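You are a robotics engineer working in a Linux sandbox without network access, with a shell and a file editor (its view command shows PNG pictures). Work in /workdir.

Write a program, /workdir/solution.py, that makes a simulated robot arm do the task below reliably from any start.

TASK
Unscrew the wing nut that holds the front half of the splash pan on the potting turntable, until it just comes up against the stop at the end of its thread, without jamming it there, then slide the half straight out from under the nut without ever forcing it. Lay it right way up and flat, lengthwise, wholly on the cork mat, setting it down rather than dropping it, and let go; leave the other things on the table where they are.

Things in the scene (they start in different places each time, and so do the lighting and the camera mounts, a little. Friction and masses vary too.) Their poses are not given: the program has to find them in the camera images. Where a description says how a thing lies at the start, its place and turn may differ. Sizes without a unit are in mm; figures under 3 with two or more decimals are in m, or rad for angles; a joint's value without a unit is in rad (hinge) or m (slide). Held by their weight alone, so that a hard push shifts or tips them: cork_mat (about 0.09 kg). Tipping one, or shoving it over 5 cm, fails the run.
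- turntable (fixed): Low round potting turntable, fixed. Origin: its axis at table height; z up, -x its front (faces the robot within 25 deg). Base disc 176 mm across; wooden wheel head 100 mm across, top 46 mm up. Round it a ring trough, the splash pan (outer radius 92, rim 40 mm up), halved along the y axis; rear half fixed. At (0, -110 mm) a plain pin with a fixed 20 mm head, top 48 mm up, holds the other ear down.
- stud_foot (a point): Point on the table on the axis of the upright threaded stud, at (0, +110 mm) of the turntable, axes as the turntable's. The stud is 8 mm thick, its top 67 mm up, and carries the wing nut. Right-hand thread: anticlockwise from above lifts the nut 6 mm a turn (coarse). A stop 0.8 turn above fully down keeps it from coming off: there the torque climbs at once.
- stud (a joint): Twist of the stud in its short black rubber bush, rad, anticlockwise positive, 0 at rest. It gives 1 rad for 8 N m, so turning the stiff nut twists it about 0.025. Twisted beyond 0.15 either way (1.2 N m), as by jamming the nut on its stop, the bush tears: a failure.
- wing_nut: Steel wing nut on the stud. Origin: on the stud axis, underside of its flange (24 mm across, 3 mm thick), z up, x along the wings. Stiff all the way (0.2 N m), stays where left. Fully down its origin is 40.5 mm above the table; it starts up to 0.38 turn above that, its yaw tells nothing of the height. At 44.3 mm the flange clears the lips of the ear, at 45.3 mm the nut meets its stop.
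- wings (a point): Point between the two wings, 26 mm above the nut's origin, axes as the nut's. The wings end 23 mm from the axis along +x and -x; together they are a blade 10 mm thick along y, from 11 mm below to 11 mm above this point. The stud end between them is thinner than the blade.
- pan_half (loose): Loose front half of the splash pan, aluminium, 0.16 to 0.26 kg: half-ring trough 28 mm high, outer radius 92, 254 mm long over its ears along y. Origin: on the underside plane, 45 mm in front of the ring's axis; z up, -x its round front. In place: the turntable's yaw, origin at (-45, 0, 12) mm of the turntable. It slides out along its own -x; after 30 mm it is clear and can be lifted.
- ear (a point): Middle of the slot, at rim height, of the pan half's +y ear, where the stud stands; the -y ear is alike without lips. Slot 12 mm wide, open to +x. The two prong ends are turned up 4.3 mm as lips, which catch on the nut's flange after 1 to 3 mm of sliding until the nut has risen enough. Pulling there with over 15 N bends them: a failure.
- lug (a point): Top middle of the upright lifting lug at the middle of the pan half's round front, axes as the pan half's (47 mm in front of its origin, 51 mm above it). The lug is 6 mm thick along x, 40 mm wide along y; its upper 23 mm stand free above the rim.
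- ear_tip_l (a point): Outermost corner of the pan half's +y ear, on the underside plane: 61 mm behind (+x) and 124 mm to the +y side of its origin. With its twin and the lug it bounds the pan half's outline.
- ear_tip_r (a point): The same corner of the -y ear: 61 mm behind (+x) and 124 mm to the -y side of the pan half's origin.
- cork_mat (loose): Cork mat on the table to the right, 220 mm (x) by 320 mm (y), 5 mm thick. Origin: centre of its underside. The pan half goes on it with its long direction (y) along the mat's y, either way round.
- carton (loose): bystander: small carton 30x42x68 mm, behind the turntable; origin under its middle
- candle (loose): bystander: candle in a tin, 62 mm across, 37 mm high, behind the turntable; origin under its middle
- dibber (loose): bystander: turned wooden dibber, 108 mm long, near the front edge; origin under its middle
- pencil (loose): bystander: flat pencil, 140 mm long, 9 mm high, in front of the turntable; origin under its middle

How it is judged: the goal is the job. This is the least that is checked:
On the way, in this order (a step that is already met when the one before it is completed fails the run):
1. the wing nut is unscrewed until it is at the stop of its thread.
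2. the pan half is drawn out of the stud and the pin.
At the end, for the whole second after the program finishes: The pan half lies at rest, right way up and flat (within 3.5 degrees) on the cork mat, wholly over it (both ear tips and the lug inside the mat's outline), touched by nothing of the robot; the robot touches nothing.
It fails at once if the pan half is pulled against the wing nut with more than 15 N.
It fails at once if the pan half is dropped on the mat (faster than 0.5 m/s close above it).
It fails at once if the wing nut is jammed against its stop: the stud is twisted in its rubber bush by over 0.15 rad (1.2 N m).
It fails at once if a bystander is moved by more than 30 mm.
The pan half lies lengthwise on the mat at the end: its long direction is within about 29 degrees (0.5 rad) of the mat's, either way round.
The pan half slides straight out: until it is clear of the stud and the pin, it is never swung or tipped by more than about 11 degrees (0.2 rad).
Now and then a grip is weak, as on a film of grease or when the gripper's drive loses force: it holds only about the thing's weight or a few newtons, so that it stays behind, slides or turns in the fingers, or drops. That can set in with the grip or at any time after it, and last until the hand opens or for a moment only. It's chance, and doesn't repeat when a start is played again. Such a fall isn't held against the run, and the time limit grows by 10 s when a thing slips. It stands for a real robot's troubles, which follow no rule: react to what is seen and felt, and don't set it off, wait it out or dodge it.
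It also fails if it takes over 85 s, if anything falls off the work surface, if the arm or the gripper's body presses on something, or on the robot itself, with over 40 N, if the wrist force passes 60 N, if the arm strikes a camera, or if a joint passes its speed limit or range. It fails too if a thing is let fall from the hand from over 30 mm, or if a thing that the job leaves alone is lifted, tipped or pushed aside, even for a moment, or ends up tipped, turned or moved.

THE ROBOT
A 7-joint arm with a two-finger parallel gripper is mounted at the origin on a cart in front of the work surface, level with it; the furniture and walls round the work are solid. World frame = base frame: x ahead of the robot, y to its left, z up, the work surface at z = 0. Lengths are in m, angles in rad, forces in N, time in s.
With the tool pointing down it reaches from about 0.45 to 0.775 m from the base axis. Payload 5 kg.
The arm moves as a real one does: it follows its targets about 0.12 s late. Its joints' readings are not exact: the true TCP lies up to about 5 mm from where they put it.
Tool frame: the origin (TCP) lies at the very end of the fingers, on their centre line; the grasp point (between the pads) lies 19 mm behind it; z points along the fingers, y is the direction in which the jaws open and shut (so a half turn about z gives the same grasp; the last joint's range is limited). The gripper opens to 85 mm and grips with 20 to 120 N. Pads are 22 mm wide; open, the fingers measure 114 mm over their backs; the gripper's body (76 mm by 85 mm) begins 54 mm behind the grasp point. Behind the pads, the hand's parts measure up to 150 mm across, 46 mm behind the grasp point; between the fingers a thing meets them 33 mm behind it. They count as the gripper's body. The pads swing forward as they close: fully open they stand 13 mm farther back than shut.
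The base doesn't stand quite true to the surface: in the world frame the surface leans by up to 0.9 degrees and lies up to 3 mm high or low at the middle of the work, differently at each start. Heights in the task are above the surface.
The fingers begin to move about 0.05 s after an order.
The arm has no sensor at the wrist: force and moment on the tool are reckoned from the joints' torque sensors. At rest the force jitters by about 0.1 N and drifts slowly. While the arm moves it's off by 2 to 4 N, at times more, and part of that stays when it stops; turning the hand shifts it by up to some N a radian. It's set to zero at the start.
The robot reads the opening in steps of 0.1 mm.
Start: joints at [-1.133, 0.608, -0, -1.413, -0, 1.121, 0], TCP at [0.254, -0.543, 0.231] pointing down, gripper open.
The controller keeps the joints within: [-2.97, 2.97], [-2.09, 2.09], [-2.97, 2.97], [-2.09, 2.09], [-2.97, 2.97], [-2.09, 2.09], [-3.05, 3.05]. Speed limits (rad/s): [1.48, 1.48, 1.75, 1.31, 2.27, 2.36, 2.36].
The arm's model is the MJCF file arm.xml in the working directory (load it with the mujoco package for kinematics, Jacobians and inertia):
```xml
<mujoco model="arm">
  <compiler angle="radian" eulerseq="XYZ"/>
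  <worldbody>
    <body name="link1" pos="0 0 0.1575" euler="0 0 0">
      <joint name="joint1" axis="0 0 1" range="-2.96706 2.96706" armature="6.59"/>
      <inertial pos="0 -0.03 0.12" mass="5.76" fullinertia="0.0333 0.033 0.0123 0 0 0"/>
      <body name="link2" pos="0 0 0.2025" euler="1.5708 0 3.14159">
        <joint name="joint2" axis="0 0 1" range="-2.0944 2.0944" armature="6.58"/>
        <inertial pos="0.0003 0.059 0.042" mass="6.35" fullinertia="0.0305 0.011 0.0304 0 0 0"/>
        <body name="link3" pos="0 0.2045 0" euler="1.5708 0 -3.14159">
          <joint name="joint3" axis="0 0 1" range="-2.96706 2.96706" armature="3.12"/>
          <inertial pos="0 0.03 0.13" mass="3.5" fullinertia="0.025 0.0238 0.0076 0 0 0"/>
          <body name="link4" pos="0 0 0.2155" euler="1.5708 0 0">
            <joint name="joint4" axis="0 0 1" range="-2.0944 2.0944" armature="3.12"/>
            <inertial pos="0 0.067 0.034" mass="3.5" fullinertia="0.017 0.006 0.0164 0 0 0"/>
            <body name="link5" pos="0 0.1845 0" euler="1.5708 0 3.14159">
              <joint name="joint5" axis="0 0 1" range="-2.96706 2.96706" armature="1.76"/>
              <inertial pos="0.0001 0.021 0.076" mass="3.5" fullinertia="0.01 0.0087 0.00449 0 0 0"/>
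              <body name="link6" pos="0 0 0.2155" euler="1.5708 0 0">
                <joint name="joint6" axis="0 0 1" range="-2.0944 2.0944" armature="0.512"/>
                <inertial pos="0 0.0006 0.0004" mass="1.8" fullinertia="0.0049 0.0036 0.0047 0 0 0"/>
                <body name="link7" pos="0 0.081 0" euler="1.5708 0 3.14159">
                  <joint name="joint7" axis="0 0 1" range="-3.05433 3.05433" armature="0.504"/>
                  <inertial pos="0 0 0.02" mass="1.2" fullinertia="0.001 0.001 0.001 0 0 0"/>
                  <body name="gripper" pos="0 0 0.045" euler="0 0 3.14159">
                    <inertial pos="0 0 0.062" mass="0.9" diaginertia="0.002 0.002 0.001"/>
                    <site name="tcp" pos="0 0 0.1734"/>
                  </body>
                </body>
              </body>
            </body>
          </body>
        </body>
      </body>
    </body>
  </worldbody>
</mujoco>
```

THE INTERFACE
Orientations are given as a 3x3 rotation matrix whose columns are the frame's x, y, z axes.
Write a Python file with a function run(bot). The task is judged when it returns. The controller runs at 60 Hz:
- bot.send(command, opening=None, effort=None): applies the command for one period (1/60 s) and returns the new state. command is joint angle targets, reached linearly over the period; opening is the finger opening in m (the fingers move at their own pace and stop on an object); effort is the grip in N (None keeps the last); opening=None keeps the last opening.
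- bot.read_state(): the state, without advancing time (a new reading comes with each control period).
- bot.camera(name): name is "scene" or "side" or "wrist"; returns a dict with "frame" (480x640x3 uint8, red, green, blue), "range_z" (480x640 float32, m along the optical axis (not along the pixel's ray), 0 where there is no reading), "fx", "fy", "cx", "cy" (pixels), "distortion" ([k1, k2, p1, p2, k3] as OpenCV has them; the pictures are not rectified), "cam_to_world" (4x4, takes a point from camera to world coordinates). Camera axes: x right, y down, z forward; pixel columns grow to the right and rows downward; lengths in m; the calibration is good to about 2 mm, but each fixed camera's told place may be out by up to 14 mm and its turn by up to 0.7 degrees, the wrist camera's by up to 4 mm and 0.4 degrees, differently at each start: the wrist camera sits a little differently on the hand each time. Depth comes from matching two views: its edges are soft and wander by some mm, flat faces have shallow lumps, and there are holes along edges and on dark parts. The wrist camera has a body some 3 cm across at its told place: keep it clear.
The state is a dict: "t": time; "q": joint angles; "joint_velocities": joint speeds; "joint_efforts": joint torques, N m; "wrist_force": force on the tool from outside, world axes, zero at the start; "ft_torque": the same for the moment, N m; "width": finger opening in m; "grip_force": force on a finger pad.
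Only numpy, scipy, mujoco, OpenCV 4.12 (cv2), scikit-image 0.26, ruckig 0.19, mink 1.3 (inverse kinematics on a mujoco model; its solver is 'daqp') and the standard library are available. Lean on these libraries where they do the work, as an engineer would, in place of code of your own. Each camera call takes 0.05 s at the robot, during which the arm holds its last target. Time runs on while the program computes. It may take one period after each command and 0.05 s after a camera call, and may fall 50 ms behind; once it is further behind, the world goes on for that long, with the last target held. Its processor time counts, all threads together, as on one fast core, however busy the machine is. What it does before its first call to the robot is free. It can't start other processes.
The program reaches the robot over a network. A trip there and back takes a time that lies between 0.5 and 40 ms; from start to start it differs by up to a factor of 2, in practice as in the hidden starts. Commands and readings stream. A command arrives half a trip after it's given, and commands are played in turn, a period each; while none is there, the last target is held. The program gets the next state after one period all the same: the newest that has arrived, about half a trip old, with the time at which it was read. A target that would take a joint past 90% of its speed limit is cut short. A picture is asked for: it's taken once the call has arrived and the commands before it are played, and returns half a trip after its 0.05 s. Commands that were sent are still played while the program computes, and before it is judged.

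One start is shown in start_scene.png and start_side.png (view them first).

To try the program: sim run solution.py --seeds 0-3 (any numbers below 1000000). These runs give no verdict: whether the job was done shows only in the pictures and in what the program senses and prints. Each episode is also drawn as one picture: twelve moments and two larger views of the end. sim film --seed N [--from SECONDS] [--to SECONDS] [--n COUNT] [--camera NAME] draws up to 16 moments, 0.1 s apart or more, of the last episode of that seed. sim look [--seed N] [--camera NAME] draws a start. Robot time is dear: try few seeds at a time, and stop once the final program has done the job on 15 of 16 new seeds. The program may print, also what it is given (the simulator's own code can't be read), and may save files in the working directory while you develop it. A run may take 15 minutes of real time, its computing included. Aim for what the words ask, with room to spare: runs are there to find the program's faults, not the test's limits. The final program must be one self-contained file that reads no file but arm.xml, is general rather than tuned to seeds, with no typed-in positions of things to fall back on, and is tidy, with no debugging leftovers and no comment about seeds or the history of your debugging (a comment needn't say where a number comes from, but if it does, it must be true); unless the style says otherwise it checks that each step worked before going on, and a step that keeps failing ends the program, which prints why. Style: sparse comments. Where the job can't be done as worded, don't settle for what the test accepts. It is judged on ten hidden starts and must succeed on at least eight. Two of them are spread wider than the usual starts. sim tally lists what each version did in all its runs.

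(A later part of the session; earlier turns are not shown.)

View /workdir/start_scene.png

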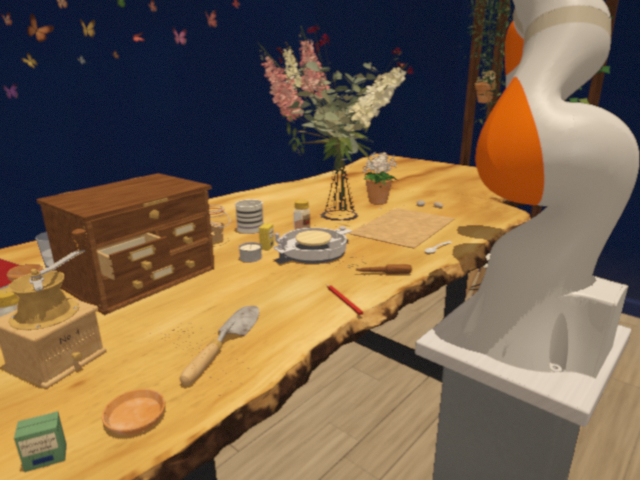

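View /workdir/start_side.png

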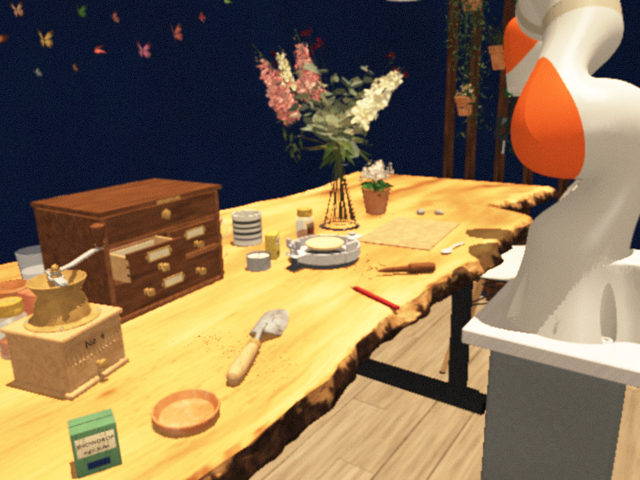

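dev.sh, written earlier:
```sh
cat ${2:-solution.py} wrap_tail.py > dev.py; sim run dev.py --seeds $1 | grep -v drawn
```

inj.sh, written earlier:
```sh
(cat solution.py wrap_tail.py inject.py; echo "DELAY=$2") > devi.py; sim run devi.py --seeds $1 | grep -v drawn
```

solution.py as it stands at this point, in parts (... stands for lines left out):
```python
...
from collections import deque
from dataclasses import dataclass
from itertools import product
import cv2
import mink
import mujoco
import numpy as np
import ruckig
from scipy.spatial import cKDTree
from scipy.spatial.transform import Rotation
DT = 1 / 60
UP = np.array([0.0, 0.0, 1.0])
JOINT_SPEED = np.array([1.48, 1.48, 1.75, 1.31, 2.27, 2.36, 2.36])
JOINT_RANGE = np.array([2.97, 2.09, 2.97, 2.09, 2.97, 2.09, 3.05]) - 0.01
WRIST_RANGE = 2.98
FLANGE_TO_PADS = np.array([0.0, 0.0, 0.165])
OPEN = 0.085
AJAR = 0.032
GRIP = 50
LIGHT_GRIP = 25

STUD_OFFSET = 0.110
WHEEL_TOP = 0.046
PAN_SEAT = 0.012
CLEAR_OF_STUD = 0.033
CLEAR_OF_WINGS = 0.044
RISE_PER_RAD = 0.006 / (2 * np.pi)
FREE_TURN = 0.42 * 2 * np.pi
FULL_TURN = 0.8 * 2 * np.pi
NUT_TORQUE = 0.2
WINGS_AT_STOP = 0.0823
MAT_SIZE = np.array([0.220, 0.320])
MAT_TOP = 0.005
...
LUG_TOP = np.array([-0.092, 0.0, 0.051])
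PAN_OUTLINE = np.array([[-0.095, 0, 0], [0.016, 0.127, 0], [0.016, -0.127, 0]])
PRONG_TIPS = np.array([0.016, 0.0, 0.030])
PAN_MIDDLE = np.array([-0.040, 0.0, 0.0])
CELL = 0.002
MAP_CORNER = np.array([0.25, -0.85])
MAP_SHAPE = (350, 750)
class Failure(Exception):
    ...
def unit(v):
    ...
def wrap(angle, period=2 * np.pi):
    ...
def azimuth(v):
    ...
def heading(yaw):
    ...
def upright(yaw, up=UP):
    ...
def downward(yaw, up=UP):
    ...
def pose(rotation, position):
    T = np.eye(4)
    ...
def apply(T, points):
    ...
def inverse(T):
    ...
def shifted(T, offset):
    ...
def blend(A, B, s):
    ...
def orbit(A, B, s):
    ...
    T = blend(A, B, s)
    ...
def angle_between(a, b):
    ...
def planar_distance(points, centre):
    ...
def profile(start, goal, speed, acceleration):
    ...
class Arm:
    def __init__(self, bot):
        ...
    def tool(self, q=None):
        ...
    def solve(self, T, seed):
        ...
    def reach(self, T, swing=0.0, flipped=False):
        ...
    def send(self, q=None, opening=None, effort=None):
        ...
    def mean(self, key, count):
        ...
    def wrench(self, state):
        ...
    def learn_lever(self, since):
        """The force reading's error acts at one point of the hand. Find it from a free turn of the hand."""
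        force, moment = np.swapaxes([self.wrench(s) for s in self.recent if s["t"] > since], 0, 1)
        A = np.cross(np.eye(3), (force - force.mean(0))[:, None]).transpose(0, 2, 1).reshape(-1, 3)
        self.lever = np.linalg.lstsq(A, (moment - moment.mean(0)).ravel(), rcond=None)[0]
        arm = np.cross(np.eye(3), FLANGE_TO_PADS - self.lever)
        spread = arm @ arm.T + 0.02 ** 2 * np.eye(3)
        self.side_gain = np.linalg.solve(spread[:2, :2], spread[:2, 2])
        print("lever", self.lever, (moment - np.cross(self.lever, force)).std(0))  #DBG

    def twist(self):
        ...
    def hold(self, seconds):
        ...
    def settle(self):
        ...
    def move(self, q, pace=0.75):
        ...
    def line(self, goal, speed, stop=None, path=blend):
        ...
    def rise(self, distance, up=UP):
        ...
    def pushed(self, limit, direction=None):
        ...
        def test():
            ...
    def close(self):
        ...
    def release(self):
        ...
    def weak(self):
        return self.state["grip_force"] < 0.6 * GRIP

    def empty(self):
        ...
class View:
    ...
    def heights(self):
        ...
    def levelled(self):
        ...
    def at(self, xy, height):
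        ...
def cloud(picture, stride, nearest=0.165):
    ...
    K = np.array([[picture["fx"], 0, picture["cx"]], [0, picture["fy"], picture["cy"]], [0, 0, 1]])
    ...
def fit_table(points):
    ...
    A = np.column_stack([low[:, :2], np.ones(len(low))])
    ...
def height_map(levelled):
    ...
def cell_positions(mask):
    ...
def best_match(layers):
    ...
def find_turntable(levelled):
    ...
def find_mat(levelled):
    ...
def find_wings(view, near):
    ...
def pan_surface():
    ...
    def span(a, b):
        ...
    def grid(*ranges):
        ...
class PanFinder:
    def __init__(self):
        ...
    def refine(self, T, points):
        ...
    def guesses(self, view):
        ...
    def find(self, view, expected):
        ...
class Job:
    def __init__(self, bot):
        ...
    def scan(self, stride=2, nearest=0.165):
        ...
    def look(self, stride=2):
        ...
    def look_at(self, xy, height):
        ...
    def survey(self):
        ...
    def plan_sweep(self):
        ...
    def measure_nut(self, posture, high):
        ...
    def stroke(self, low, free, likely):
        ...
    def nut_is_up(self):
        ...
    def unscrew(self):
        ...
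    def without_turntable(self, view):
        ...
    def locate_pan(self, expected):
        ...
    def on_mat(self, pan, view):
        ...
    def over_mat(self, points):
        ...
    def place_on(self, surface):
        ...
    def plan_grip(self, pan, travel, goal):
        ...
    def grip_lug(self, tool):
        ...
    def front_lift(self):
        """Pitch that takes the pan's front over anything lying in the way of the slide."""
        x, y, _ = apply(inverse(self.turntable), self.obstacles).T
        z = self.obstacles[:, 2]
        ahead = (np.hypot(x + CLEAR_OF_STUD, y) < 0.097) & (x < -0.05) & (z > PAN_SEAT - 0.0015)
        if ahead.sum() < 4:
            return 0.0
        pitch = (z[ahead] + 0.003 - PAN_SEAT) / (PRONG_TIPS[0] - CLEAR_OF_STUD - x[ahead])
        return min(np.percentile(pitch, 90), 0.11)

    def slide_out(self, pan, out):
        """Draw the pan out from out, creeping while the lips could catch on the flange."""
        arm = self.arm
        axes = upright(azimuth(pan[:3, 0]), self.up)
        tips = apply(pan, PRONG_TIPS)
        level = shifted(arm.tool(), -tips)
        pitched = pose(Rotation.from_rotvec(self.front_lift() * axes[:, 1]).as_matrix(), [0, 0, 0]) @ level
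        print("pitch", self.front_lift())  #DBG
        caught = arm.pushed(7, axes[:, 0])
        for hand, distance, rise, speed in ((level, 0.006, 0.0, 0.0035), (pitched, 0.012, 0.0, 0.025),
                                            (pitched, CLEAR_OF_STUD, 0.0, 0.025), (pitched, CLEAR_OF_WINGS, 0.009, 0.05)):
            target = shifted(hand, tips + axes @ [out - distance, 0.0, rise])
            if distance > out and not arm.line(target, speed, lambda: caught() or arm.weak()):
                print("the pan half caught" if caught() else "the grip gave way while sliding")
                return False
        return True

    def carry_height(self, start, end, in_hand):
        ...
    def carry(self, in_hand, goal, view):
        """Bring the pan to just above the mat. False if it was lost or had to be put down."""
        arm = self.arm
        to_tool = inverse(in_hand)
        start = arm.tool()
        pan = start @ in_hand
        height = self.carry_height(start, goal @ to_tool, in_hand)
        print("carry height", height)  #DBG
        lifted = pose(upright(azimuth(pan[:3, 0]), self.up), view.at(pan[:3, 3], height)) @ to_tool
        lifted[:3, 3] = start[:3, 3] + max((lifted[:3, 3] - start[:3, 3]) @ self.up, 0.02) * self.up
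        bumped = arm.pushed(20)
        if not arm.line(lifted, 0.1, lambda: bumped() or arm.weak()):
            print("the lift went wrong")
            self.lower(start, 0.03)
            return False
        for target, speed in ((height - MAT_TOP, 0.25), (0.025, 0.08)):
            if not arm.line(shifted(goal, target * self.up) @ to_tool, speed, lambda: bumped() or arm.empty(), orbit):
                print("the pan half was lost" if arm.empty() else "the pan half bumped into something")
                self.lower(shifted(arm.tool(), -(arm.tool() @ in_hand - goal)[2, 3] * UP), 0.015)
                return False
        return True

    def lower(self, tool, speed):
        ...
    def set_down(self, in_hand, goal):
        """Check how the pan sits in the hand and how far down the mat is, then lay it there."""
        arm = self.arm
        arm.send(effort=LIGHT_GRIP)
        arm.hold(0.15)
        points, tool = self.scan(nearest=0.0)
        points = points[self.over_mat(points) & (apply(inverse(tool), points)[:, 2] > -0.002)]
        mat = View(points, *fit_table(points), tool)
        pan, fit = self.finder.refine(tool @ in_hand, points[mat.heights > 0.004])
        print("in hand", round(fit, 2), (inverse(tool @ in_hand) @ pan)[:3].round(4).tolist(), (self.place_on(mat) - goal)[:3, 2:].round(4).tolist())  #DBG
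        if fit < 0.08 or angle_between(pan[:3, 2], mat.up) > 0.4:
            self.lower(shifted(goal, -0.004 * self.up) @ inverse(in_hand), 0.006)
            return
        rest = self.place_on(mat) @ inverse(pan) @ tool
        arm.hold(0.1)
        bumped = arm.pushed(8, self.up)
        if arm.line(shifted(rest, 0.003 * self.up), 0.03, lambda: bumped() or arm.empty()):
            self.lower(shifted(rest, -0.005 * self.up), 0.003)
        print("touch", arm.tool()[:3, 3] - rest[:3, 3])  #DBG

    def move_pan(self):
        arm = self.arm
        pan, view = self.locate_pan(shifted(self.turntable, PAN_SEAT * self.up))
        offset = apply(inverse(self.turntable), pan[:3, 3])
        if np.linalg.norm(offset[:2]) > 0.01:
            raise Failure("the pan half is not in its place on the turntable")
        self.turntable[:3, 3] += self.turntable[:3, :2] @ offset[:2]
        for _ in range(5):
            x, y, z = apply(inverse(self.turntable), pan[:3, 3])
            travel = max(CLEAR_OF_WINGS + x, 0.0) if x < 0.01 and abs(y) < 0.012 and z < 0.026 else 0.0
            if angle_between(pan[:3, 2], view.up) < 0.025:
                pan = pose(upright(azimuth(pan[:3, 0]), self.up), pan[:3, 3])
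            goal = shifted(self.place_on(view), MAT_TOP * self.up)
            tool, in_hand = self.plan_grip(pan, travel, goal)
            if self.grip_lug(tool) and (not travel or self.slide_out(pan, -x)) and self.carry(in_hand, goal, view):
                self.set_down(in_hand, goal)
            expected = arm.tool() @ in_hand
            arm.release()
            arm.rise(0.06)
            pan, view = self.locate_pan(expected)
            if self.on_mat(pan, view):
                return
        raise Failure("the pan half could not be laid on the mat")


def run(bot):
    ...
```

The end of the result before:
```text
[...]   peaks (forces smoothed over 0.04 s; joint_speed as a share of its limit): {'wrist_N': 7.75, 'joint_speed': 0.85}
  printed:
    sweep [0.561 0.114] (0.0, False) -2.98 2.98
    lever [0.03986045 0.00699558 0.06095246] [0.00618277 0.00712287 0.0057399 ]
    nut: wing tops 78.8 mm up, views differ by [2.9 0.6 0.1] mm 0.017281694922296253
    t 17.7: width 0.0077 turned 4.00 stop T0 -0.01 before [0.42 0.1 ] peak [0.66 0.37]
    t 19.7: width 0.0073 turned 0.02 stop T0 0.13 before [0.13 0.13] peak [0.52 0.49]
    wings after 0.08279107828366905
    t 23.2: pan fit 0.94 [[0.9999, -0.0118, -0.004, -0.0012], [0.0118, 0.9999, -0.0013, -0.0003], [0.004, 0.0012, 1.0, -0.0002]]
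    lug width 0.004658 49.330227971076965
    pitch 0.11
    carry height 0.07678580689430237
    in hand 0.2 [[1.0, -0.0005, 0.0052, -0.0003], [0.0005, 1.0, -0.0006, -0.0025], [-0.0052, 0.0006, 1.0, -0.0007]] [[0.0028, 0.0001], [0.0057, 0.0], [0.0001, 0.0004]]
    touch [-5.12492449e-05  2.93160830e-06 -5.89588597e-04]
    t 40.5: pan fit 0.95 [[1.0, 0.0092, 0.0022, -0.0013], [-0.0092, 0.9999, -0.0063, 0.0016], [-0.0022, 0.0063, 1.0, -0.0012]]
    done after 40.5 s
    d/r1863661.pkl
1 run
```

```bash
cd /workdir; python plot.py d/r1863661.pkl 25.5 32 d/b.png [.04,.007,.061]; sim film --seed 3 --from 26.5 --to 31.5 --n 12 --camera wrist; python - <<'E'
import cv2
a=cv2.imread('pics/'+sorted(__import__('os').listdir('pics'),key=lambda f:__import__('os').path.getmtime('pics/'+f))[-1]);cv2.imwrite('d/a.png',a)
E
```

View /workdir/d/a.png

View /workdir/d/b.png

```text
picture: /workdir/pics/part_2_3.png
```

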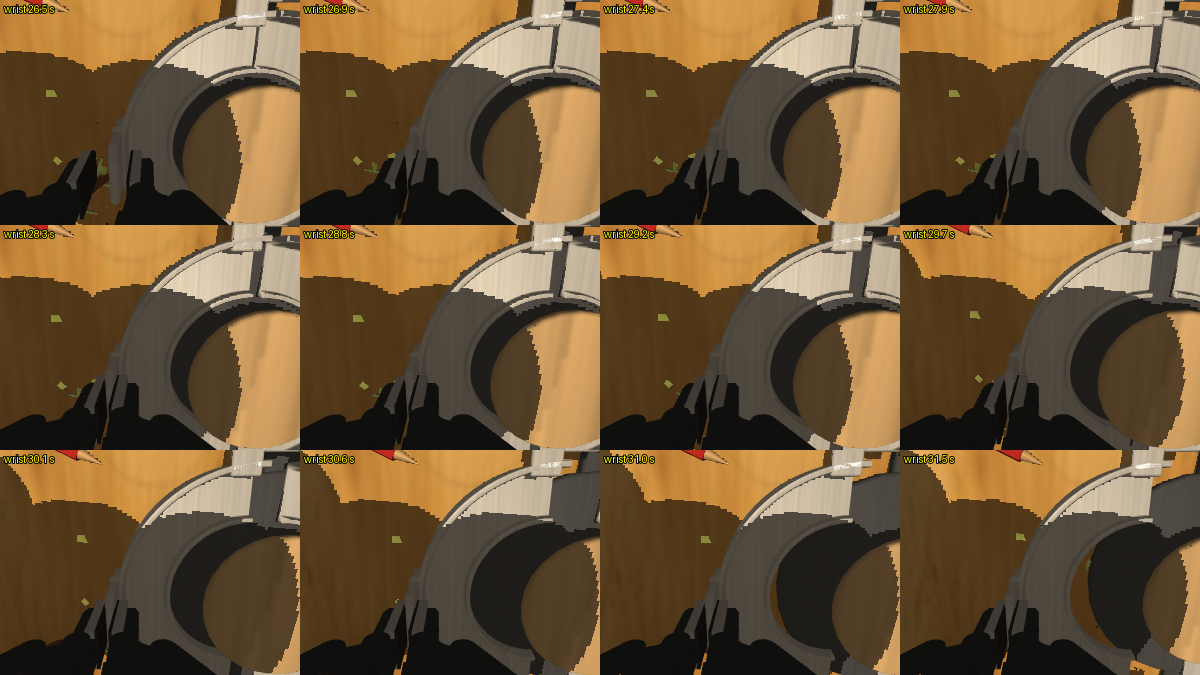

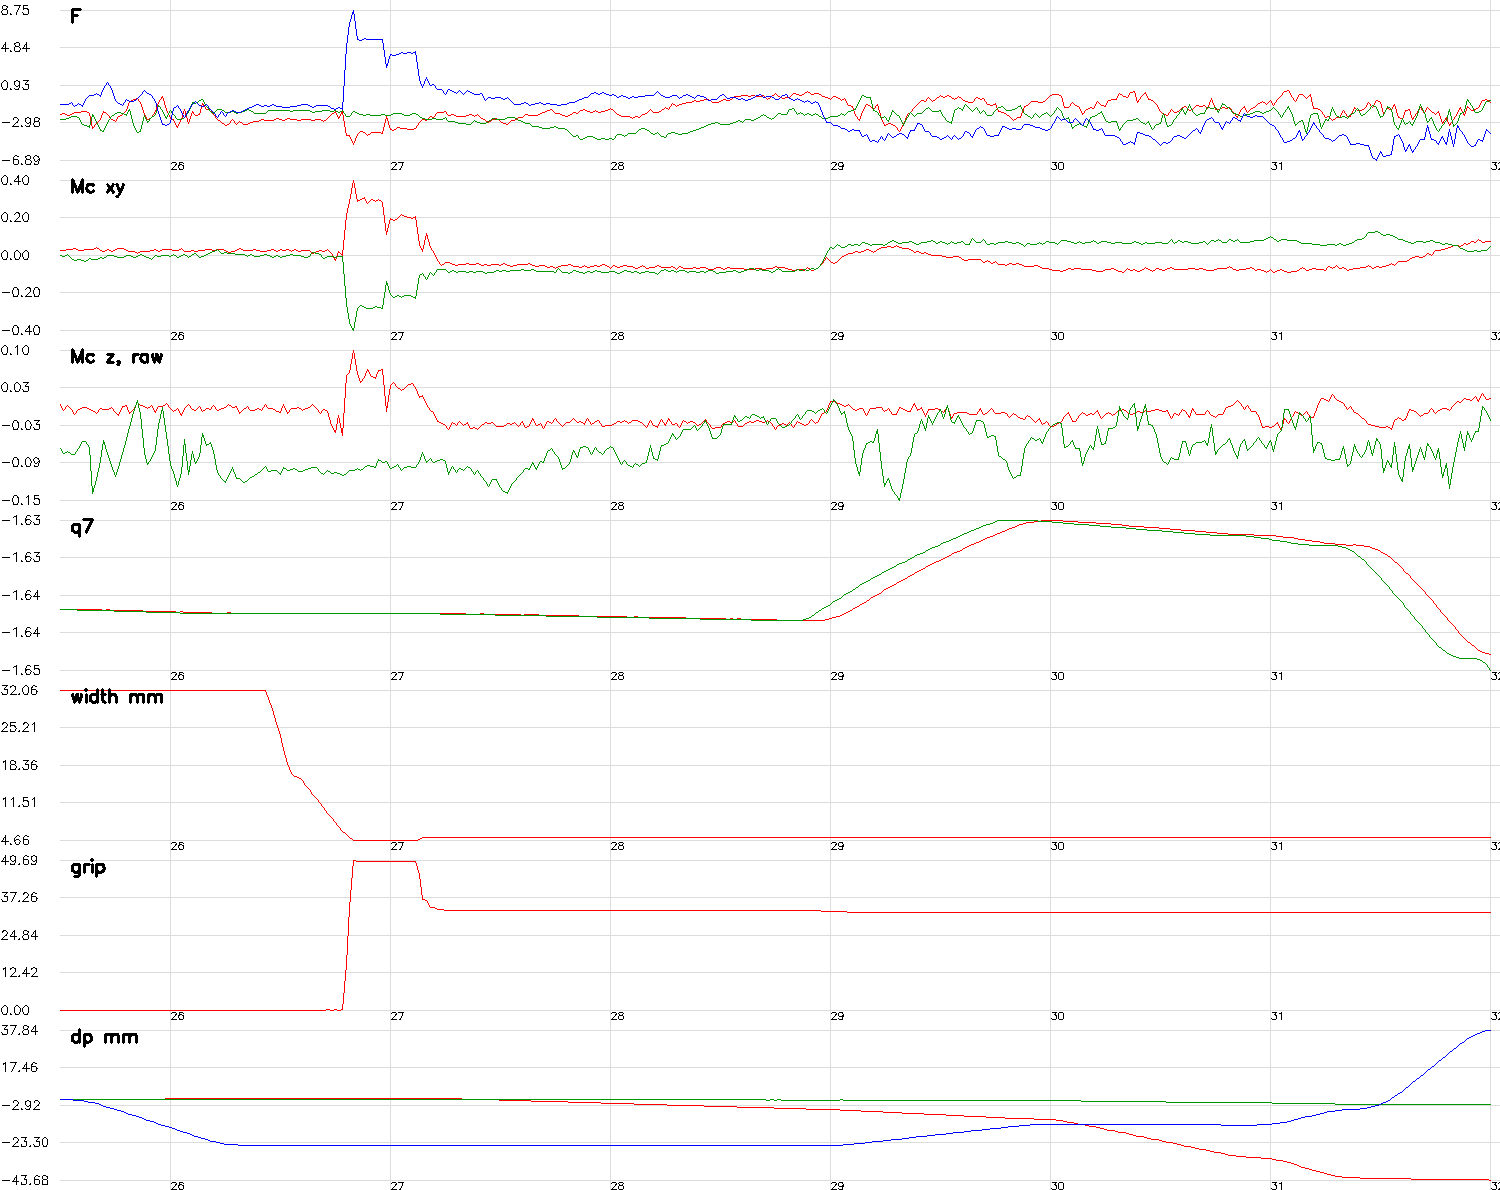

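```bash
cd /workdir; sed -i 's/< 0.6 \* GRIP/< 0.8 * GRIP/' solution.py
python - <<'E'
s=open('wrap_tail.py').read()
s=s.replace("""    f='d/r""","""    try:
        J=Job(L); A=[]
        for i,b in ((3,-0.6),(4,-0.15),(5,0.3)):
            c=L.pics[i][2]; p=apply(c['cam_to_world'],cloud(c,2)); A.append(View(p,*fit_table(p),None).levelled)
        B=[J.look_at(0.62*heading(b),0.49).levelled for b in (-0.6,-0.15,0.3)]
        a,b=height_map(np.vstack(A)),height_map(np.vstack(B))
        im=np.dstack([np.clip(x*10000,0,255) for x in (b,b,a)]).astype(np.uint8)[30:300,120:680][::-1,::-1]
        cv2.imwrite('d/diff%d.png'%(int(time.time()*100)%10**7),im)
    except Exception: print(traceback.format_exc())
    f='d/r""")
open('wrap_tail.py','w').write(s)
E
bash dev.sh 3 | grep -v "lever\|in hand"; bash dev.sh 10-17 | cut -c1-150
cat > sheet.py <<'E'
import glob,cv2,numpy as np,sys
I=[cv2.imread(f) for f in sorted(glob.glob('d/diff*.png'))[-int(sys.argv[1]):]]
while len(I)%3: I.append(I[0]*0)
cv2.imwrite('d/a.png',np.vstack([np.hstack(I[i:i+3]) for i in range(0,len(I),3)]))
E
python sheet.py 9
```

View /workdir/d/a.png

```text
seed 3: ran (47.2 s, 0.54 s of it while the program computed)
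  peaks (forces smoothed over 0.04 s; joint_speed as a share of its limit): {'wrist_N': 7.8, 'joint_speed': 0.85}
  printed:
    sweep [0.561 0.114] (0.0, False) -2.98 2.98
    nut: wing tops 78.8 mm up, views differ by [2.5 0.5 0.3] mm -0.0014789519970985765
    t 17.6: width 0.0077 turned 3.99 stop T0 0.06 before [0.47 0.04] peak [0.7  0.29]
    t 20.3: width 0.0073 turned 0.02 stop T0 0.09 before [0.09 0.09] peak [0.52 0.49]
    wings after 0.0827146043968068
    t 24.7: pan fit 0.93 [[0.9996, -0.0265, -0.0035, -0.0011], [0.0264, 0.9996, -0.001, -0.0004], [0.0035, 0.0009, 1.0, -0.0002]]
    lug width 0.004658 49.39201891422272
    pitch 0.11
    carry height 0.07678580689430237
    touch [-7.57021491e-05  2.55359499e-05 -6.61520902e-04]
    t 42.0: pan fit 0.94 [[1.0, -0.0015, 0.0012, -0.0009], [0.0015, 1.0, -0.0049, 0.0025], [-0.0012, 0.0049, 1.0, -0.0011]]
    done after 42.0 s
    d/r1872078.pkl
1 run
seed 10: ran (56.46 s, 0.39 s of it while the program computed)
  peaks (forces smoothed over 0.04 s; joint_speed as a share of its limit): {'wrist_N': 8.59, 'joint_speed': 0.85}
  printed:
    sweep [0.581 0.196] (0.4, True) -2.8189189189189188 2.738378378378378
    lever [-0.11662818  0.13608851 -0.10155745] [0.01221323 0.01101206 0.01192933]
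    nut: wing tops 79.3 mm up, views differ by [ 6.3 -0.5  0.3] mm -0.01704305848693366
    t 17.6: width 0.0081 turned 2.76 end T0 -0.02 before [0.35 0.12] peak [0.34 0.15]
    t 26.5: width 0.0081 turned 0.88 stop T0 0.17 before [0.58 0.29] peak [0.83 0.56]
    t 28.3: width 0.0081 turned 0.00 stop T0 0.24 before [0.24 0.23] peak [0.51 0.54]
    wings after 0.08306787593972433
    t 34.0: pan fit 0.93 [[1.0, 0.0046, -0.0076, -0.0014], [-0.0046, 1.0, -0.0039, 0.0001], [0.0076, 0.004, 1.0, -0.0]]
    lug width 0.004795 49.37091886997223
    pitch 0.11
    carry height 0.0772679414153099
    in hand 0.2 [[1.0, -0.0008, 0.0045, 0.0001], [0.0009, 1.0, -0.0052, 0.0005], [-0.0045, 0.0052, 1.0, -0.0009]] [[0.0023, -0.0], [0.006, 0.0], [0.0,
    touch [-5.93615442e-05 -2.14790944e-05 -4.33688057e-04]
    t 51.3: pan fit 0.94 [[1.0, -0.0057, 0.0012, 0.0012], [0.0057, 0.9999, -0.01, 0.0018], [-0.0012, 0.01, 0.9999, -0.0009]]
    done after 51.3 s
    d/r1879442.pkl
seed 11: ran (45.74 s, 0.31 s of it while the program computed)
  peaks (forces smoothed over 0.04 s; joint_speed as a share of its limit): {'wrist_N': 7.81, 'joint_speed': 0.85}
  printed:
    sweep [0.56  0.098] (0.0, False) -2.98 2.98
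    lever [ 0.0529492  -0.01649828 -0.01695322] [0.00474981 0.0074703  0.00611914]
    nut: wing tops 79.7 mm up, views differ by [-3.5 -5.8 -0. ] mm -0.020881729802195714
    t 17.1: width 0.0081 turned 3.43 stop T0 0.09 before [0.61 0.12] peak [0.83 0.36]
    t 19.8: width 0.0081 turned 0.02 stop T0 0.13 before [0.13 0.13] peak [0.5  0.52]
    wings after 0.08258430752767193
    t 23.8: pan fit 0.93 [[1.0, -0.0073, -0.0038, -0.0009], [0.0073, 1.0, -0.0013, -0.001], [0.0038, 0.0013, 1.0, 0.0]]
    lug width 0.004795 49.3202143907547
    pitch 0.11
    carry height 0.07778207617998123
    in hand 0.17 [[0.9999, -0.0085, 0.0067, 0.0002], [0.0085, 1.0, 0.0033, 0.0017], [-0.0068, -0.0033, 1.0, -0.0011]] [[-0.0, 0.0001], [0.0032, -0.0],
    touch [-4.95220081e-05  6.39586360e-05 -4.89576392e-04]
    t 40.8: pan fit 0.93 [[0.9999, -0.0091, 0.0057, 0.0008], [0.0091, 1.0, -0.0003, 0.0004], [-0.0057, 0.0003, 1.0, -0.0012]]
    done after 40.8 s
    d/r1878401.pkl
seed 12: ran (61.19 s, 0.34 s of it while the program computed)
  peaks (forces smoothed over 0.04 s; joint_speed as a share of its limit): {'wrist_N': 9.42, 'joint_speed': 0.85}
  printed:
    sweep [0.636 0.124] (0.0, False) -0.885945945945946 2.98
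    lever [ 0.06183737 -0.17551234 -0.22148032] [0.01860035 0.01682689 0.01281633]
    nut: wing tops 78.5 mm up, views differ by [3.3 1.6 0.2] mm 0.00023748008556001565
    t 12.9: width 0.0073 turned 0.95 end T0 -0.07 before [-0.09  0.16] peak [-0.22  0.19]
    t 23.8: width 0.0075 turned 3.14 end T0 0.15 before [0.98 0.17] peak [0.93 0.19]
    t 32.7: width 0.0075 turned 0.68 stop T0 0.04 before [0.61 0.13] peak [0.88 0.27]
    t 35.3: width 0.0073 turned 0.00 stop T0 0.24 before [0.24 0.24] peak [0.53 0.48]
    wings after 0.08277335030036662
    t 39.3: pan fit 0.94 [[1.0, 0.0085, -0.0043, -0.0028], [-0.0085, 1.0, -0.0032, -0.0003], [0.0043, 0.0033, 1.0, -0.0002]]
    lug width 0.004658 49.24847602844238
    pitch 0.11
    carry height 0.0768612887263298
    in hand 0.2 [[0.9997, 0.0224, 0.0057, -0.0006], [-0.0223, 0.9997, -0.002, -0.002], [-0.0058, 0.0019, 1.0, -0.0006]] [[0.0027, 0.0001], [0.0068, -0
    touch [-5.14963573e-05  1.38668934e-05 -5.81556381e-04]
    t 56.3: pan fit 0.96 [[0.9999, -0.0102, 0.0001, -0.0005], [0.0102, 0.9999, -0.0055, 0.0013], [-0.0001, 0.0055, 1.0, -0.0006]]
    done after 56.3 s
    d/r1879543.pkl
seed 13: ran (48.61 s, 0.42 s of it while the program computed)
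  peaks (forces smoothed over 0.04 s; joint_speed as a share of its limit): {'wrist_N': 11.08, 'joint_speed': 0.85}
  printed:
    sweep [0.61  0.119] (0.0, False) -2.98 2.98
    lever [-0.14787735  0.0014759   0.00611606] [0.00554525 0.01233051 0.0111498 ]
    nut: wing tops 78.3 mm up, views differ by [ 4.7 -4.  -0.4] mm 0.009248230286693637
    t 20.1: width 0.0073 turned 4.85 stop T0 -0.11 before [-0.58  0.37] peak [-0.28  0.65]
    t 22.2: width 0.0074 turned 0.04 stop T0 0.00 before [0.01 0.02] peak [0.48 0.54]
    wings after 0.08279480096789693
    t 26.1: pan fit 0.91 [[1.0, -0.005, -0.0045, -0.002], [0.0049, 1.0, -0.0027, -0.0011], [0.0045, 0.0026, 1.0, -0.0002]]
    lug width 0.004658 49.26501452922821
    pitch 0.11
    carry height 0.0764040242433548
    in hand 0.2 [[1.0, 0.0065, 0.0058, -0.0011], [-0.0065, 1.0, -0.0014, -0.0022], [-0.0058, 0.0014, 1.0, -0.0006]] [[0.0036, -0.0], [0.0064, 0.0], [-
    touch [-5.65869337e-05  1.19473046e-05 -4.94708937e-04]
    t 43.5: pan fit 0.94 [[1.0, -0.0054, 0.0016, 0.0002], [0.0054, 1.0, -0.0054, 0.001], [-0.0015, 0.0054, 1.0, -0.0008]]
    done after 43.5 s
    d/r1878105.pkl
seed 14: ran (52.51 s, 1.87 s of it while the program computed)
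  peaks (forces smoothed over 0.04 s; joint_speed as a share of its limit): {'wrist_N': 12.66, 'joint_speed': 0.85}
  printed:
    sweep [0.504 0.235] (0.0, False) -2.98 2.98
    lever [-0.02901526 -0.09558408 -0.04002249] [0.00856052 0.00822592 0.00875737]
    nut: wing tops 79.2 mm up, views differ by [ 1.  -1.1  0. ] mm 0.00014953533966588495
    t 15.0: width 0.0074 turned 2.89 end T0 0.01 before [-0.55  0.47] peak [-0.51  0.48]
    t 23.6: width 0.0074 turned 0.61 stop T0 -0.00 before [0.04 0.15] peak [0.24 0.4 ]
    t 25.5: width 0.0074 turned 0.02 stop T0 0.14 before [0.14 0.14] peak [0.48 0.51]
    wings after 0.08253694840677009
    t 28.1: pan fit 0.91 [[0.9997, 0.0224, -0.0068, -0.0042], [-0.0224, 0.9997, -0.001, -0.0006], [0.0068, 0.0011, 1.0, -0.0002]]
    lug width 0.004658 49.195107221603394
    pitch 0.11
    carry height 0.07755354452133179
    in hand 0.27 [[0.9999, -0.0134, 0.0097, -0.0005], [0.0134, 0.9999, -0.0001, -0.0046], [-0.0097, 0.0002, 1.0, -0.0022]] [[0.0058, 0.0001], [0.007, 
    touch [-7.25027727e-05 -2.69120303e-05 -5.31099187e-04]
    t 47.5: pan fit 0.96 [[1.0, -0.003, 0.0012, -0.0006], [0.003, 1.0, -0.0044, -0.0003], [-0.0011, 0.0044, 1.0, -0.0012]]
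    done after 47.5 s
    d/r1885280.pkl
seed 15: ran (54.31 s, 0.22 s of it while the program computed)
  peaks (forces smoothed over 0.04 s; joint_speed as a share of its limit): {'wrist_N': 10.48, 'joint_speed': 0.85}
  printed:
    sweep [0.586 0.318] (0.4, True) -1.6913513513513514 2.496756756756757
    lever [ 0.12211939 -0.08126225 -0.12627248] [0.01086182 0.01330012 0.01089962]
    nut: wing tops 78.8 mm up, views differ by [ 4.8 -3.8  0.2] mm -0.012791948362898431
    t 18.3: width 0.0074 turned 3.54 end T0 -0.12 before [0.3  0.06] peak [0.31 0.07]
    t 24.3: width 0.0074 turned 0.16 stop T0 0.13 before [0.28 0.26] peak [0.55 0.54]
    t 26.2: width 0.0074 turned 0.01 stop T0 0.16 before [0.16 0.15] peak [0.51 0.52]
    wings after 0.0823604187658174
    t 32.0: pan fit 0.90 [[0.9999, -0.014, -0.0059, 0.0012], [0.0139, 0.9999, -0.0062, 0.0004], [0.006, 0.0061, 1.0, -0.0003]]
    lug width 0.004521 49.208292961120605
    pitch 0.11
    carry height 0.0772328268289566
    in hand 0.2 [[0.9999, 0.0085, 0.0083, -0.0011], [-0.0085, 0.9999, -0.0056, -0.0017], [-0.0083, 0.0056, 0.9999, -0.0015]] [[0.0015, 0.0], [0.0084, 
    touch [-4.85553276e-05 -4.08140019e-05 -5.83403378e-04]
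    t 49.4: pan fit 0.95 [[1.0, 0.0063, 0.0033, -0.0004], [-0.0062, 0.9999, -0.0104, 0.0024], [-0.0034, 0.0104, 0.9999, -0.0012]]
    done after 49.4 s
    d/r1885941.pkl
seed 16: ran (46.83 s, 0.23 s of it while the program computed)
  peaks (forces smoothed over 0.04 s; joint_speed as a share of its limit): {'wrist_N': 8.77, 'joint_speed': 0.85}
  printed:
    sweep [0.541 0.081] (0.0, False) -2.98 2.98
    lever [-0.09354606  0.10652108  0.2142949 ] [0.01853623 0.01867812 0.01093414]
    nut: wing tops 78.2 mm up, views differ by [-2.  -1.   0.1] mm -0.018707751518052262
    t 18.9: width 0.0071 turned 4.67 stop T0 -0.05 before [0.65 0.75] peak [0.91 1.09]
    t 20.9: width 0.0074 turned 0.03 stop T0 0.06 before [0.06 0.08] peak [0.52 0.51]
    wings after 0.08261131515112469
    t 24.6: pan fit 0.92 [[1.0, -0.0079, -0.001, -0.001], [0.0079, 1.0, -0.001, 0.0], [0.001, 0.001, 1.0, -0.0001]]
    lug width 0.004521 49.51014161109924
    pitch 0.11
    carry height 0.0760041217803955
    in hand 0.33 [[0.9999, 0.0084, 0.0064, 0.0003], [-0.0084, 1.0, 0.002, 0.0037], [-0.0064, -0.002, 1.0, -0.0025]] [[-0.0023, 0.0], [0.0024, -0.0], [
    touch [ 1.22988293e-05  2.69038886e-05 -6.37404709e-04]
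    t 42.0: pan fit 0.97 [[1.0, 0.0047, 0.0079, -0.0007], [-0.0047, 1.0, 0.0003, 0.0018], [-0.0079, -0.0003, 1.0, -0.0018]]
    done after 42.0 s
    d/r1886203.pkl
seed 17: ran (48.94 s, 0.33 s of it while the program computed)
  peaks (forces smoothed over 0.04 s; joint_speed as a share of its limit): {'wrist_N': 10.3, 'joint_speed': 0.85}
  printed:
    sweep [0.591 0.101] (0.0, False) -2.98 2.98
    lever [-0.05125432  0.17864334 -0.19355057] [0.01765095 0.01484751 0.01405786]
    nut: wing tops 78.4 mm up, views differ by [ 7.3  2.3 -0.2] mm 0.004183701221903036
    t 19.9: width 0.0071 turned 4.86 stop T0 -0.22 before [-0.47  0.24] peak [-0.16  0.46]
    t 21.9: width 0.0074 turned 0.03 stop T0 0.02 before [0.02 0.02] peak [0.53 0.45]
    wings after 0.08274989788649788
    t 26.3: pan fit 0.93 [[1.0, 0.0066, -0.0023, -0.0016], [-0.0066, 1.0, -0.0025, -0.0007], [0.0023, 0.0025, 1.0, -0.0002]]
    lug width 0.004658 49.147478342056274
    pitch 0.11
    carry height 0.0759566764831543
    in hand 0.2 [[1.0, -0.0021, 0.0071, -0.0006], [0.0021, 1.0, -0.0005, -0.0042], [-0.0071, 0.0005, 1.0, -0.0011]] [[0.0035, 0.0], [0.0066, 0.0001], 
    touch [-8.45234339e-05 -1.17023466e-05 -6.35524282e-04]
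    t 43.9: pan fit 0.95 [[1.0, 0.0056, 0.0013, -0.0009], [-0.0056, 1.0, -0.0073, 0.0006], [-0.0014, 0.0073, 1.0, -0.0011]]
    done after 43.9 s
    d/r1886376.pkl
8 run
```

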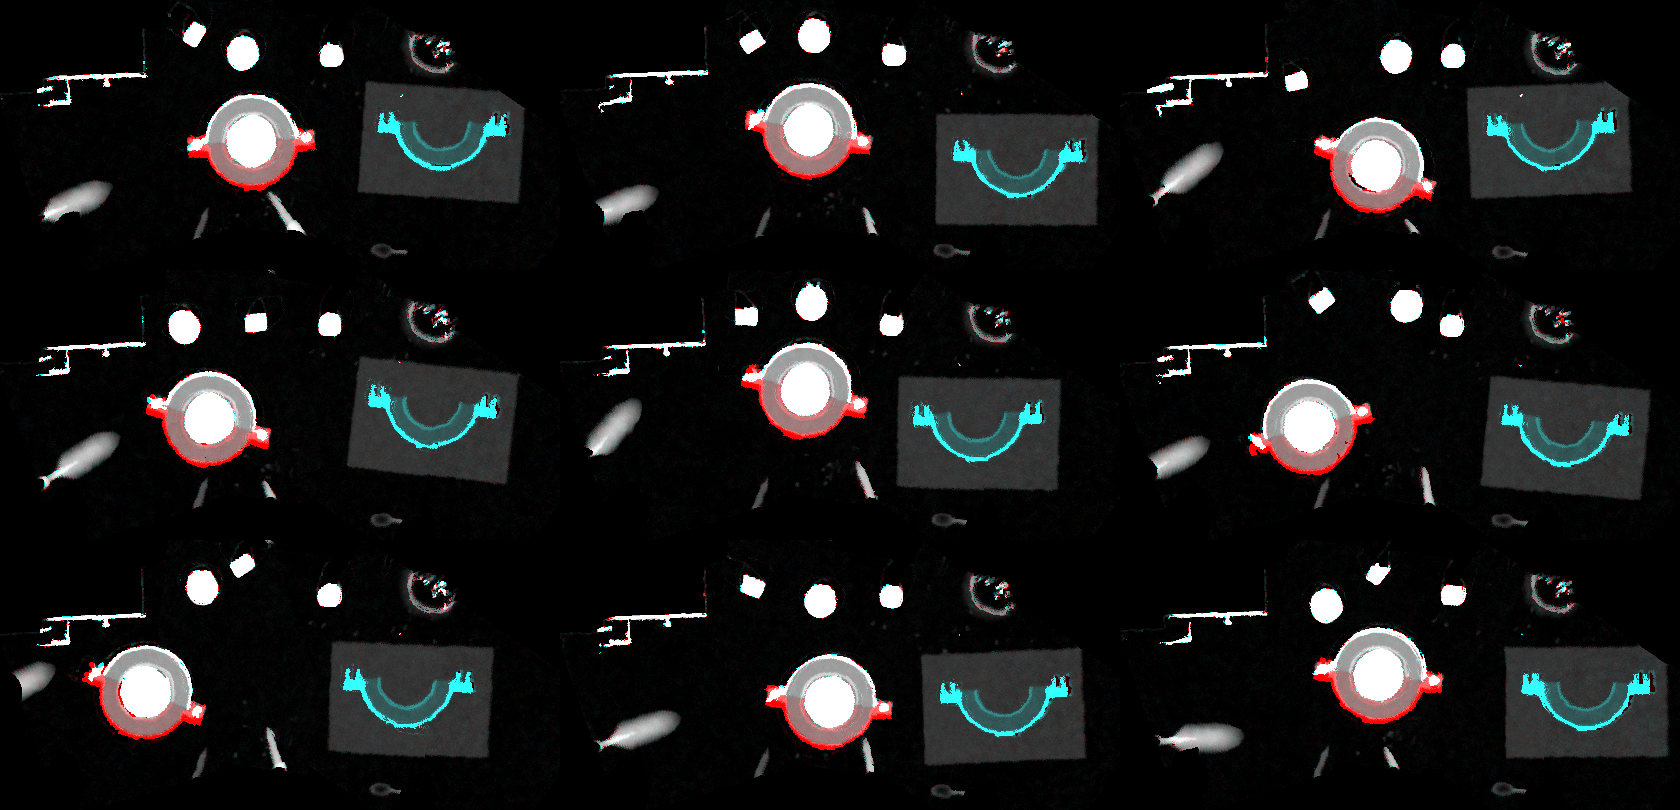

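```bash
cd /workdir; python - <<'E'
exec(open('ed.py').read())
rep("& (x < -0.05) & (z >","& (np.hypot(x, y) > 0.1) & (x < -0.05) & (z >")
rep("""        ahead = (np.hypot(x + CLEAR_OF_STUD, y) < 0.097) & (np.hypot(x, y) > 0.1) & (x < -0.05) & (z > PAN_SEAT - 0.0015)
""","""        swept = (np.hypot(x + CLEAR_OF_STUD, y) < 0.097) & (np.hypot(x, y) > 0.1) & (x < -0.05)
        ahead = swept & (z > PAN_SEAT - 0.0015)
""")
rep("LIGHT_GRIP = 25","LIGHT_GRIP = 20")
rep("""        arm = np.cross(np.eye(3), FLANGE_TO_PADS - self.lever)
        spread = arm @ arm.T""","""        leak = np.cross(np.eye(3), FLANGE_TO_PADS - self.lever)
        spread = leak @ leak.T""")
between("        offset = apply(inverse(self.turntable), pan[:3, 3])","        for _ in range(5)",'''        if planar_distance(pan[:3, 3], self.turntable[:3, 3]) > 0.015:
            raise Failure("the pan half is not in its place on the turntable")
        self.turntable = pose(upright(azimuth(pan[:3, 0]), self.up), pan[:3, 3] - PAN_SEAT * self.up)
''')
rep('''            print("the lift went wrong")
            self.lower(start, 0.03)
''','''            print("the grip gave way while lifting" if arm.weak() else "the pan half snagged while lifting")
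            if arm.tool()[2, 3] > start[2, 3] + 0.015:
                self.lower(shifted(start, 0.015 * self.up), 0.05)
            self.lower(start, 0.008)
''')
rep("[2, 3] * UP), 0.015)","[2, 3] * UP), 0.008)")
rep("shifted(rest, -0.005 * self.up)","shifted(rest, -0.012 * self.up)")
rep("""Draw the pan out from out, creeping while the lips could catch on the flange.""","""Draw the pan out, creeping while the lips could catch on the flange; out is how far it has come already.""")
save()
E
cat > inject2.py <<'E'

# test only: slacken the grip once, DELAY s into the first call of PHASE
_Log.send0=_Log.send
def _send(s,c,opening=None,effort=None):
    t0=getattr(s,'t0',None)
    if t0 is not None and not getattr(s,'over',False):
        dt=s.log[-1][0]['t']-t0
        if dt>DELAY: s.over=True; effort=20
    return s.send0(c,opening,effort)
_Log.send=_send
_f=getattr(Job,PHASE)
def f(self,*a):
    if not hasattr(self.bot,'t0'): self.bot.t0=self.arm.state['t']
    return _f(self,*a)
setattr(Job,PHASE,f)
E
inj(){ (cat solution.py wrap_tail.py; echo "PHASE='$2';DELAY=$3"; cat inject2.py) > devi.py; sim run devi.py --seeds $1 | grep -v "drawn\|lever" | cut -c1-150; }
inj 18 stroke 2.0; inj 19 slide_out 2.5; inj 20 carry 0.45; bash inj.sh 21 2.3 | cut -c1-150; python sheet.py 4
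```

View /workdir/d/a.png

```text
seed 18: ran (51.67 s, 0.23 s of it while the program computed)
  peaks (forces smoothed over 0.04 s; joint_speed as a share of its limit): {'wrist_N': 23.28, 'joint_speed': 0.85}
  printed:
    sweep [0.602 0.187] (0.4, True) -2.657837837837838 2.2551351351351347
    nut: wing tops 79.8 mm up, views differ by [-2.   1.5 -0.1] mm 0.01652638724082056
    t 17.9: width 0.0074 turned 2.86 stop T0 0.04 before [0.56 0.1 ] peak [0.8  0.37]
    t 19.7: width 0.0074 turned 0.01 stop T0 0.16 before [0.16 0.16] peak [0.52 0.51]
    wings after 0.08253283357227038
    t 25.4: pan fit 0.81 [[0.9999, 0.0158, -0.002, 0.0002], [-0.0158, 0.9999, -0.0051, -0.0005], [0.0019, 0.0051, 1.0, -0.0004]]
    lug width 0.00548 17.4029740691185
    t 31.2: pan fit 0.93 [[0.9999, 0.0112, -0.0069, -0.0036], [-0.0112, 0.9999, -0.005, -0.0001], [0.0068, 0.005, 1.0, 0.0001]]
    lug width 0.004521 49.143986105918884
    pitch 0.0
    carry height 0.07761796969175339
    in hand 0.23 [[0.9999, 0.0152, 0.0057, -0.0008], [-0.0152, 0.9999, -0.0045, -0.0023], [-0.0058, 0.0044, 1.0, -0.0014]] [[0.0023, 0.0001], [0.0068,
    touch [-1.93759561e-05 -3.66477703e-06 -6.53854125e-04]
    t 46.8: pan fit 0.99 [[1.0, 0.0096, 0.0008, -0.0013], [-0.0096, 0.9999, -0.0083, 0.0025], [-0.0009, 0.0083, 1.0, -0.001]]
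    done after 46.8 s
    d/r1900991.pkl
1 run
seed 19: stopped at 29.05 s: the arm or the gripper's body pressed on something with over 40 N (gripper body on seed_chest_c12) (29.05 s, 0.09 s of it
  peaks (forces smoothed over 0.04 s; joint_speed as a share of its limit): {'wrist_N': 36.07, 'joint_speed': 0.87}
  printed:
    sweep [0.633 0.223] (0.4, True) -2.416216216216216 1.852432432432432
    nut: wing tops 78.7 mm up, views differ by [ 3.4 -0.9  0.2] mm -0.022021563557884427
    t 16.5: width 0.0078 turned 2.55 end T0 -0.10 before [0.09 0.21] peak [0.09 0.21]
    t 26.1: width 0.0078 turned 1.52 stop T0 0.08 before [0.23 0.24] peak [0.48 0.5 ]
    t 28.0: width 0.0078 turned 0.02 stop T0 0.09 before [0.09 0.09] peak [0.54 0.52]
1 run
seed 20: ran (53.38 s, 0.33 s of it while the program computed)
  peaks (forces smoothed over 0.04 s; joint_speed as a share of its limit): {'wrist_N': 9.95, 'joint_speed': 0.85}
  printed:
    sweep [0.542 0.236] (0.0, False) -2.98 2.98
    nut: wing tops 78.7 mm up, views differ by [ 0.7  0.9 -0. ] mm 0.019781005460150602
    t 16.1: width 0.0073 turned 3.35 end T0 -0.01 before [ 0.87 -0.03] peak [ 0.9  -0.02]
    t 26.1: width 0.0073 turned 0.97 stop T0 0.07 before [0.27 0.2 ] peak [0.57 0.41]
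    t 28.0: width 0.0077 turned 0.01 stop T0 0.11 before [0.11 0.12] peak [0.54 0.48]
    wings after 0.0827203851492359
    t 30.9: pan fit 0.93 [[0.9998, 0.0184, -0.004, -0.0027], [-0.0185, 0.9998, -0.0013, -0.0012], [0.004, 0.0014, 1.0, -0.0001]]
    lug width 0.004658 49.213621616363525
    pitch 0.0
    carry height 0.0766147341132164
    in hand 0.2 [[1.0, 0.0086, 0.0049, 0.0001], [-0.0086, 1.0, -0.001, -0.0023], [-0.0049, 0.0009, 1.0, -0.0007]] [[0.0032, 0.0001], [0.0069, -0.0], [
    touch [-4.42593391e-05 -9.83841095e-06 -5.28801680e-04]
    t 48.3: pan fit 0.96 [[1.0, -0.0085, -0.0011, -0.0001], [0.0085, 1.0, -0.0051, 0.0007], [0.0012, 0.0051, 1.0, -0.0008]]
    done after 48.3 s
    d/r1909615.pkl
1 run
seed 21: ran (55.5 s, 1.38 s of it while the program computed)
  peaks (forces smoothed over 0.04 s; joint_speed as a share of its limit): {'wrist_N': 11.72, 'joint_speed': 0.85}
  printed:
    sweep [0.621 0.169] (0.4, True) -2.98 2.0135135135135136
    lever [-0.15683697 -0.10441648 -0.10442263] [0.01292395 0.01494109 0.01583859]
    nut: wing tops 80.3 mm up, views differ by [-2.5 -5.2 -0. ] mm 0.0013943661843391908
    t 17.1: width 0.0077 turned 2.65 stop T0 -0.01 before [-0.13  0.22] peak [0.11 0.51]
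    t 19.1: width 0.0077 turned 0.03 stop T0 0.03 before [0.07 0.06] peak [0.48 0.53]
    wings after 0.08267106264702728
    t 24.9: pan fit 0.94 [[0.9999, 0.0071, -0.0074, -0.0008], [-0.0071, 1.0, -0.0041, 0.0009], [0.0074, 0.0042, 1.0, -0.0001]]
    lug width 0.004658 49.249101877212524
    pitch 0.0
    carry height 0.0785249959230423
    the pan half was lost
    t 37.8: pan fit 0.84 [[0.9922, 0.1195, 0.0365, 0.0044], [-0.1208, 0.9921, 0.0343, 0.0918], [-0.0321, -0.0385, 0.9987, -0.0758]]
    lug width 0.004658 49.618656635284424
    carry height 0.023
    in hand 0.2 [[0.9999, -0.0124, 0.0046, -0.001], [0.0124, 0.9999, 0.0027, -0.0041], [-0.0047, -0.0026, 1.0, -0.0005]] [[0.0025, -0.0001], [0.0039, 
    touch [-8.22431319e-05 -3.34701483e-05 -5.08936760e-04]
    t 50.5: pan fit 0.95 [[0.9998, -0.0188, 0.0016, 0.0001], [0.0188, 0.9998, -0.0009, 0.0], [-0.0015, 0.0009, 1.0, -0.0007]]
    done after 50.5 s
    d/r1915311.pkl
1 run
```

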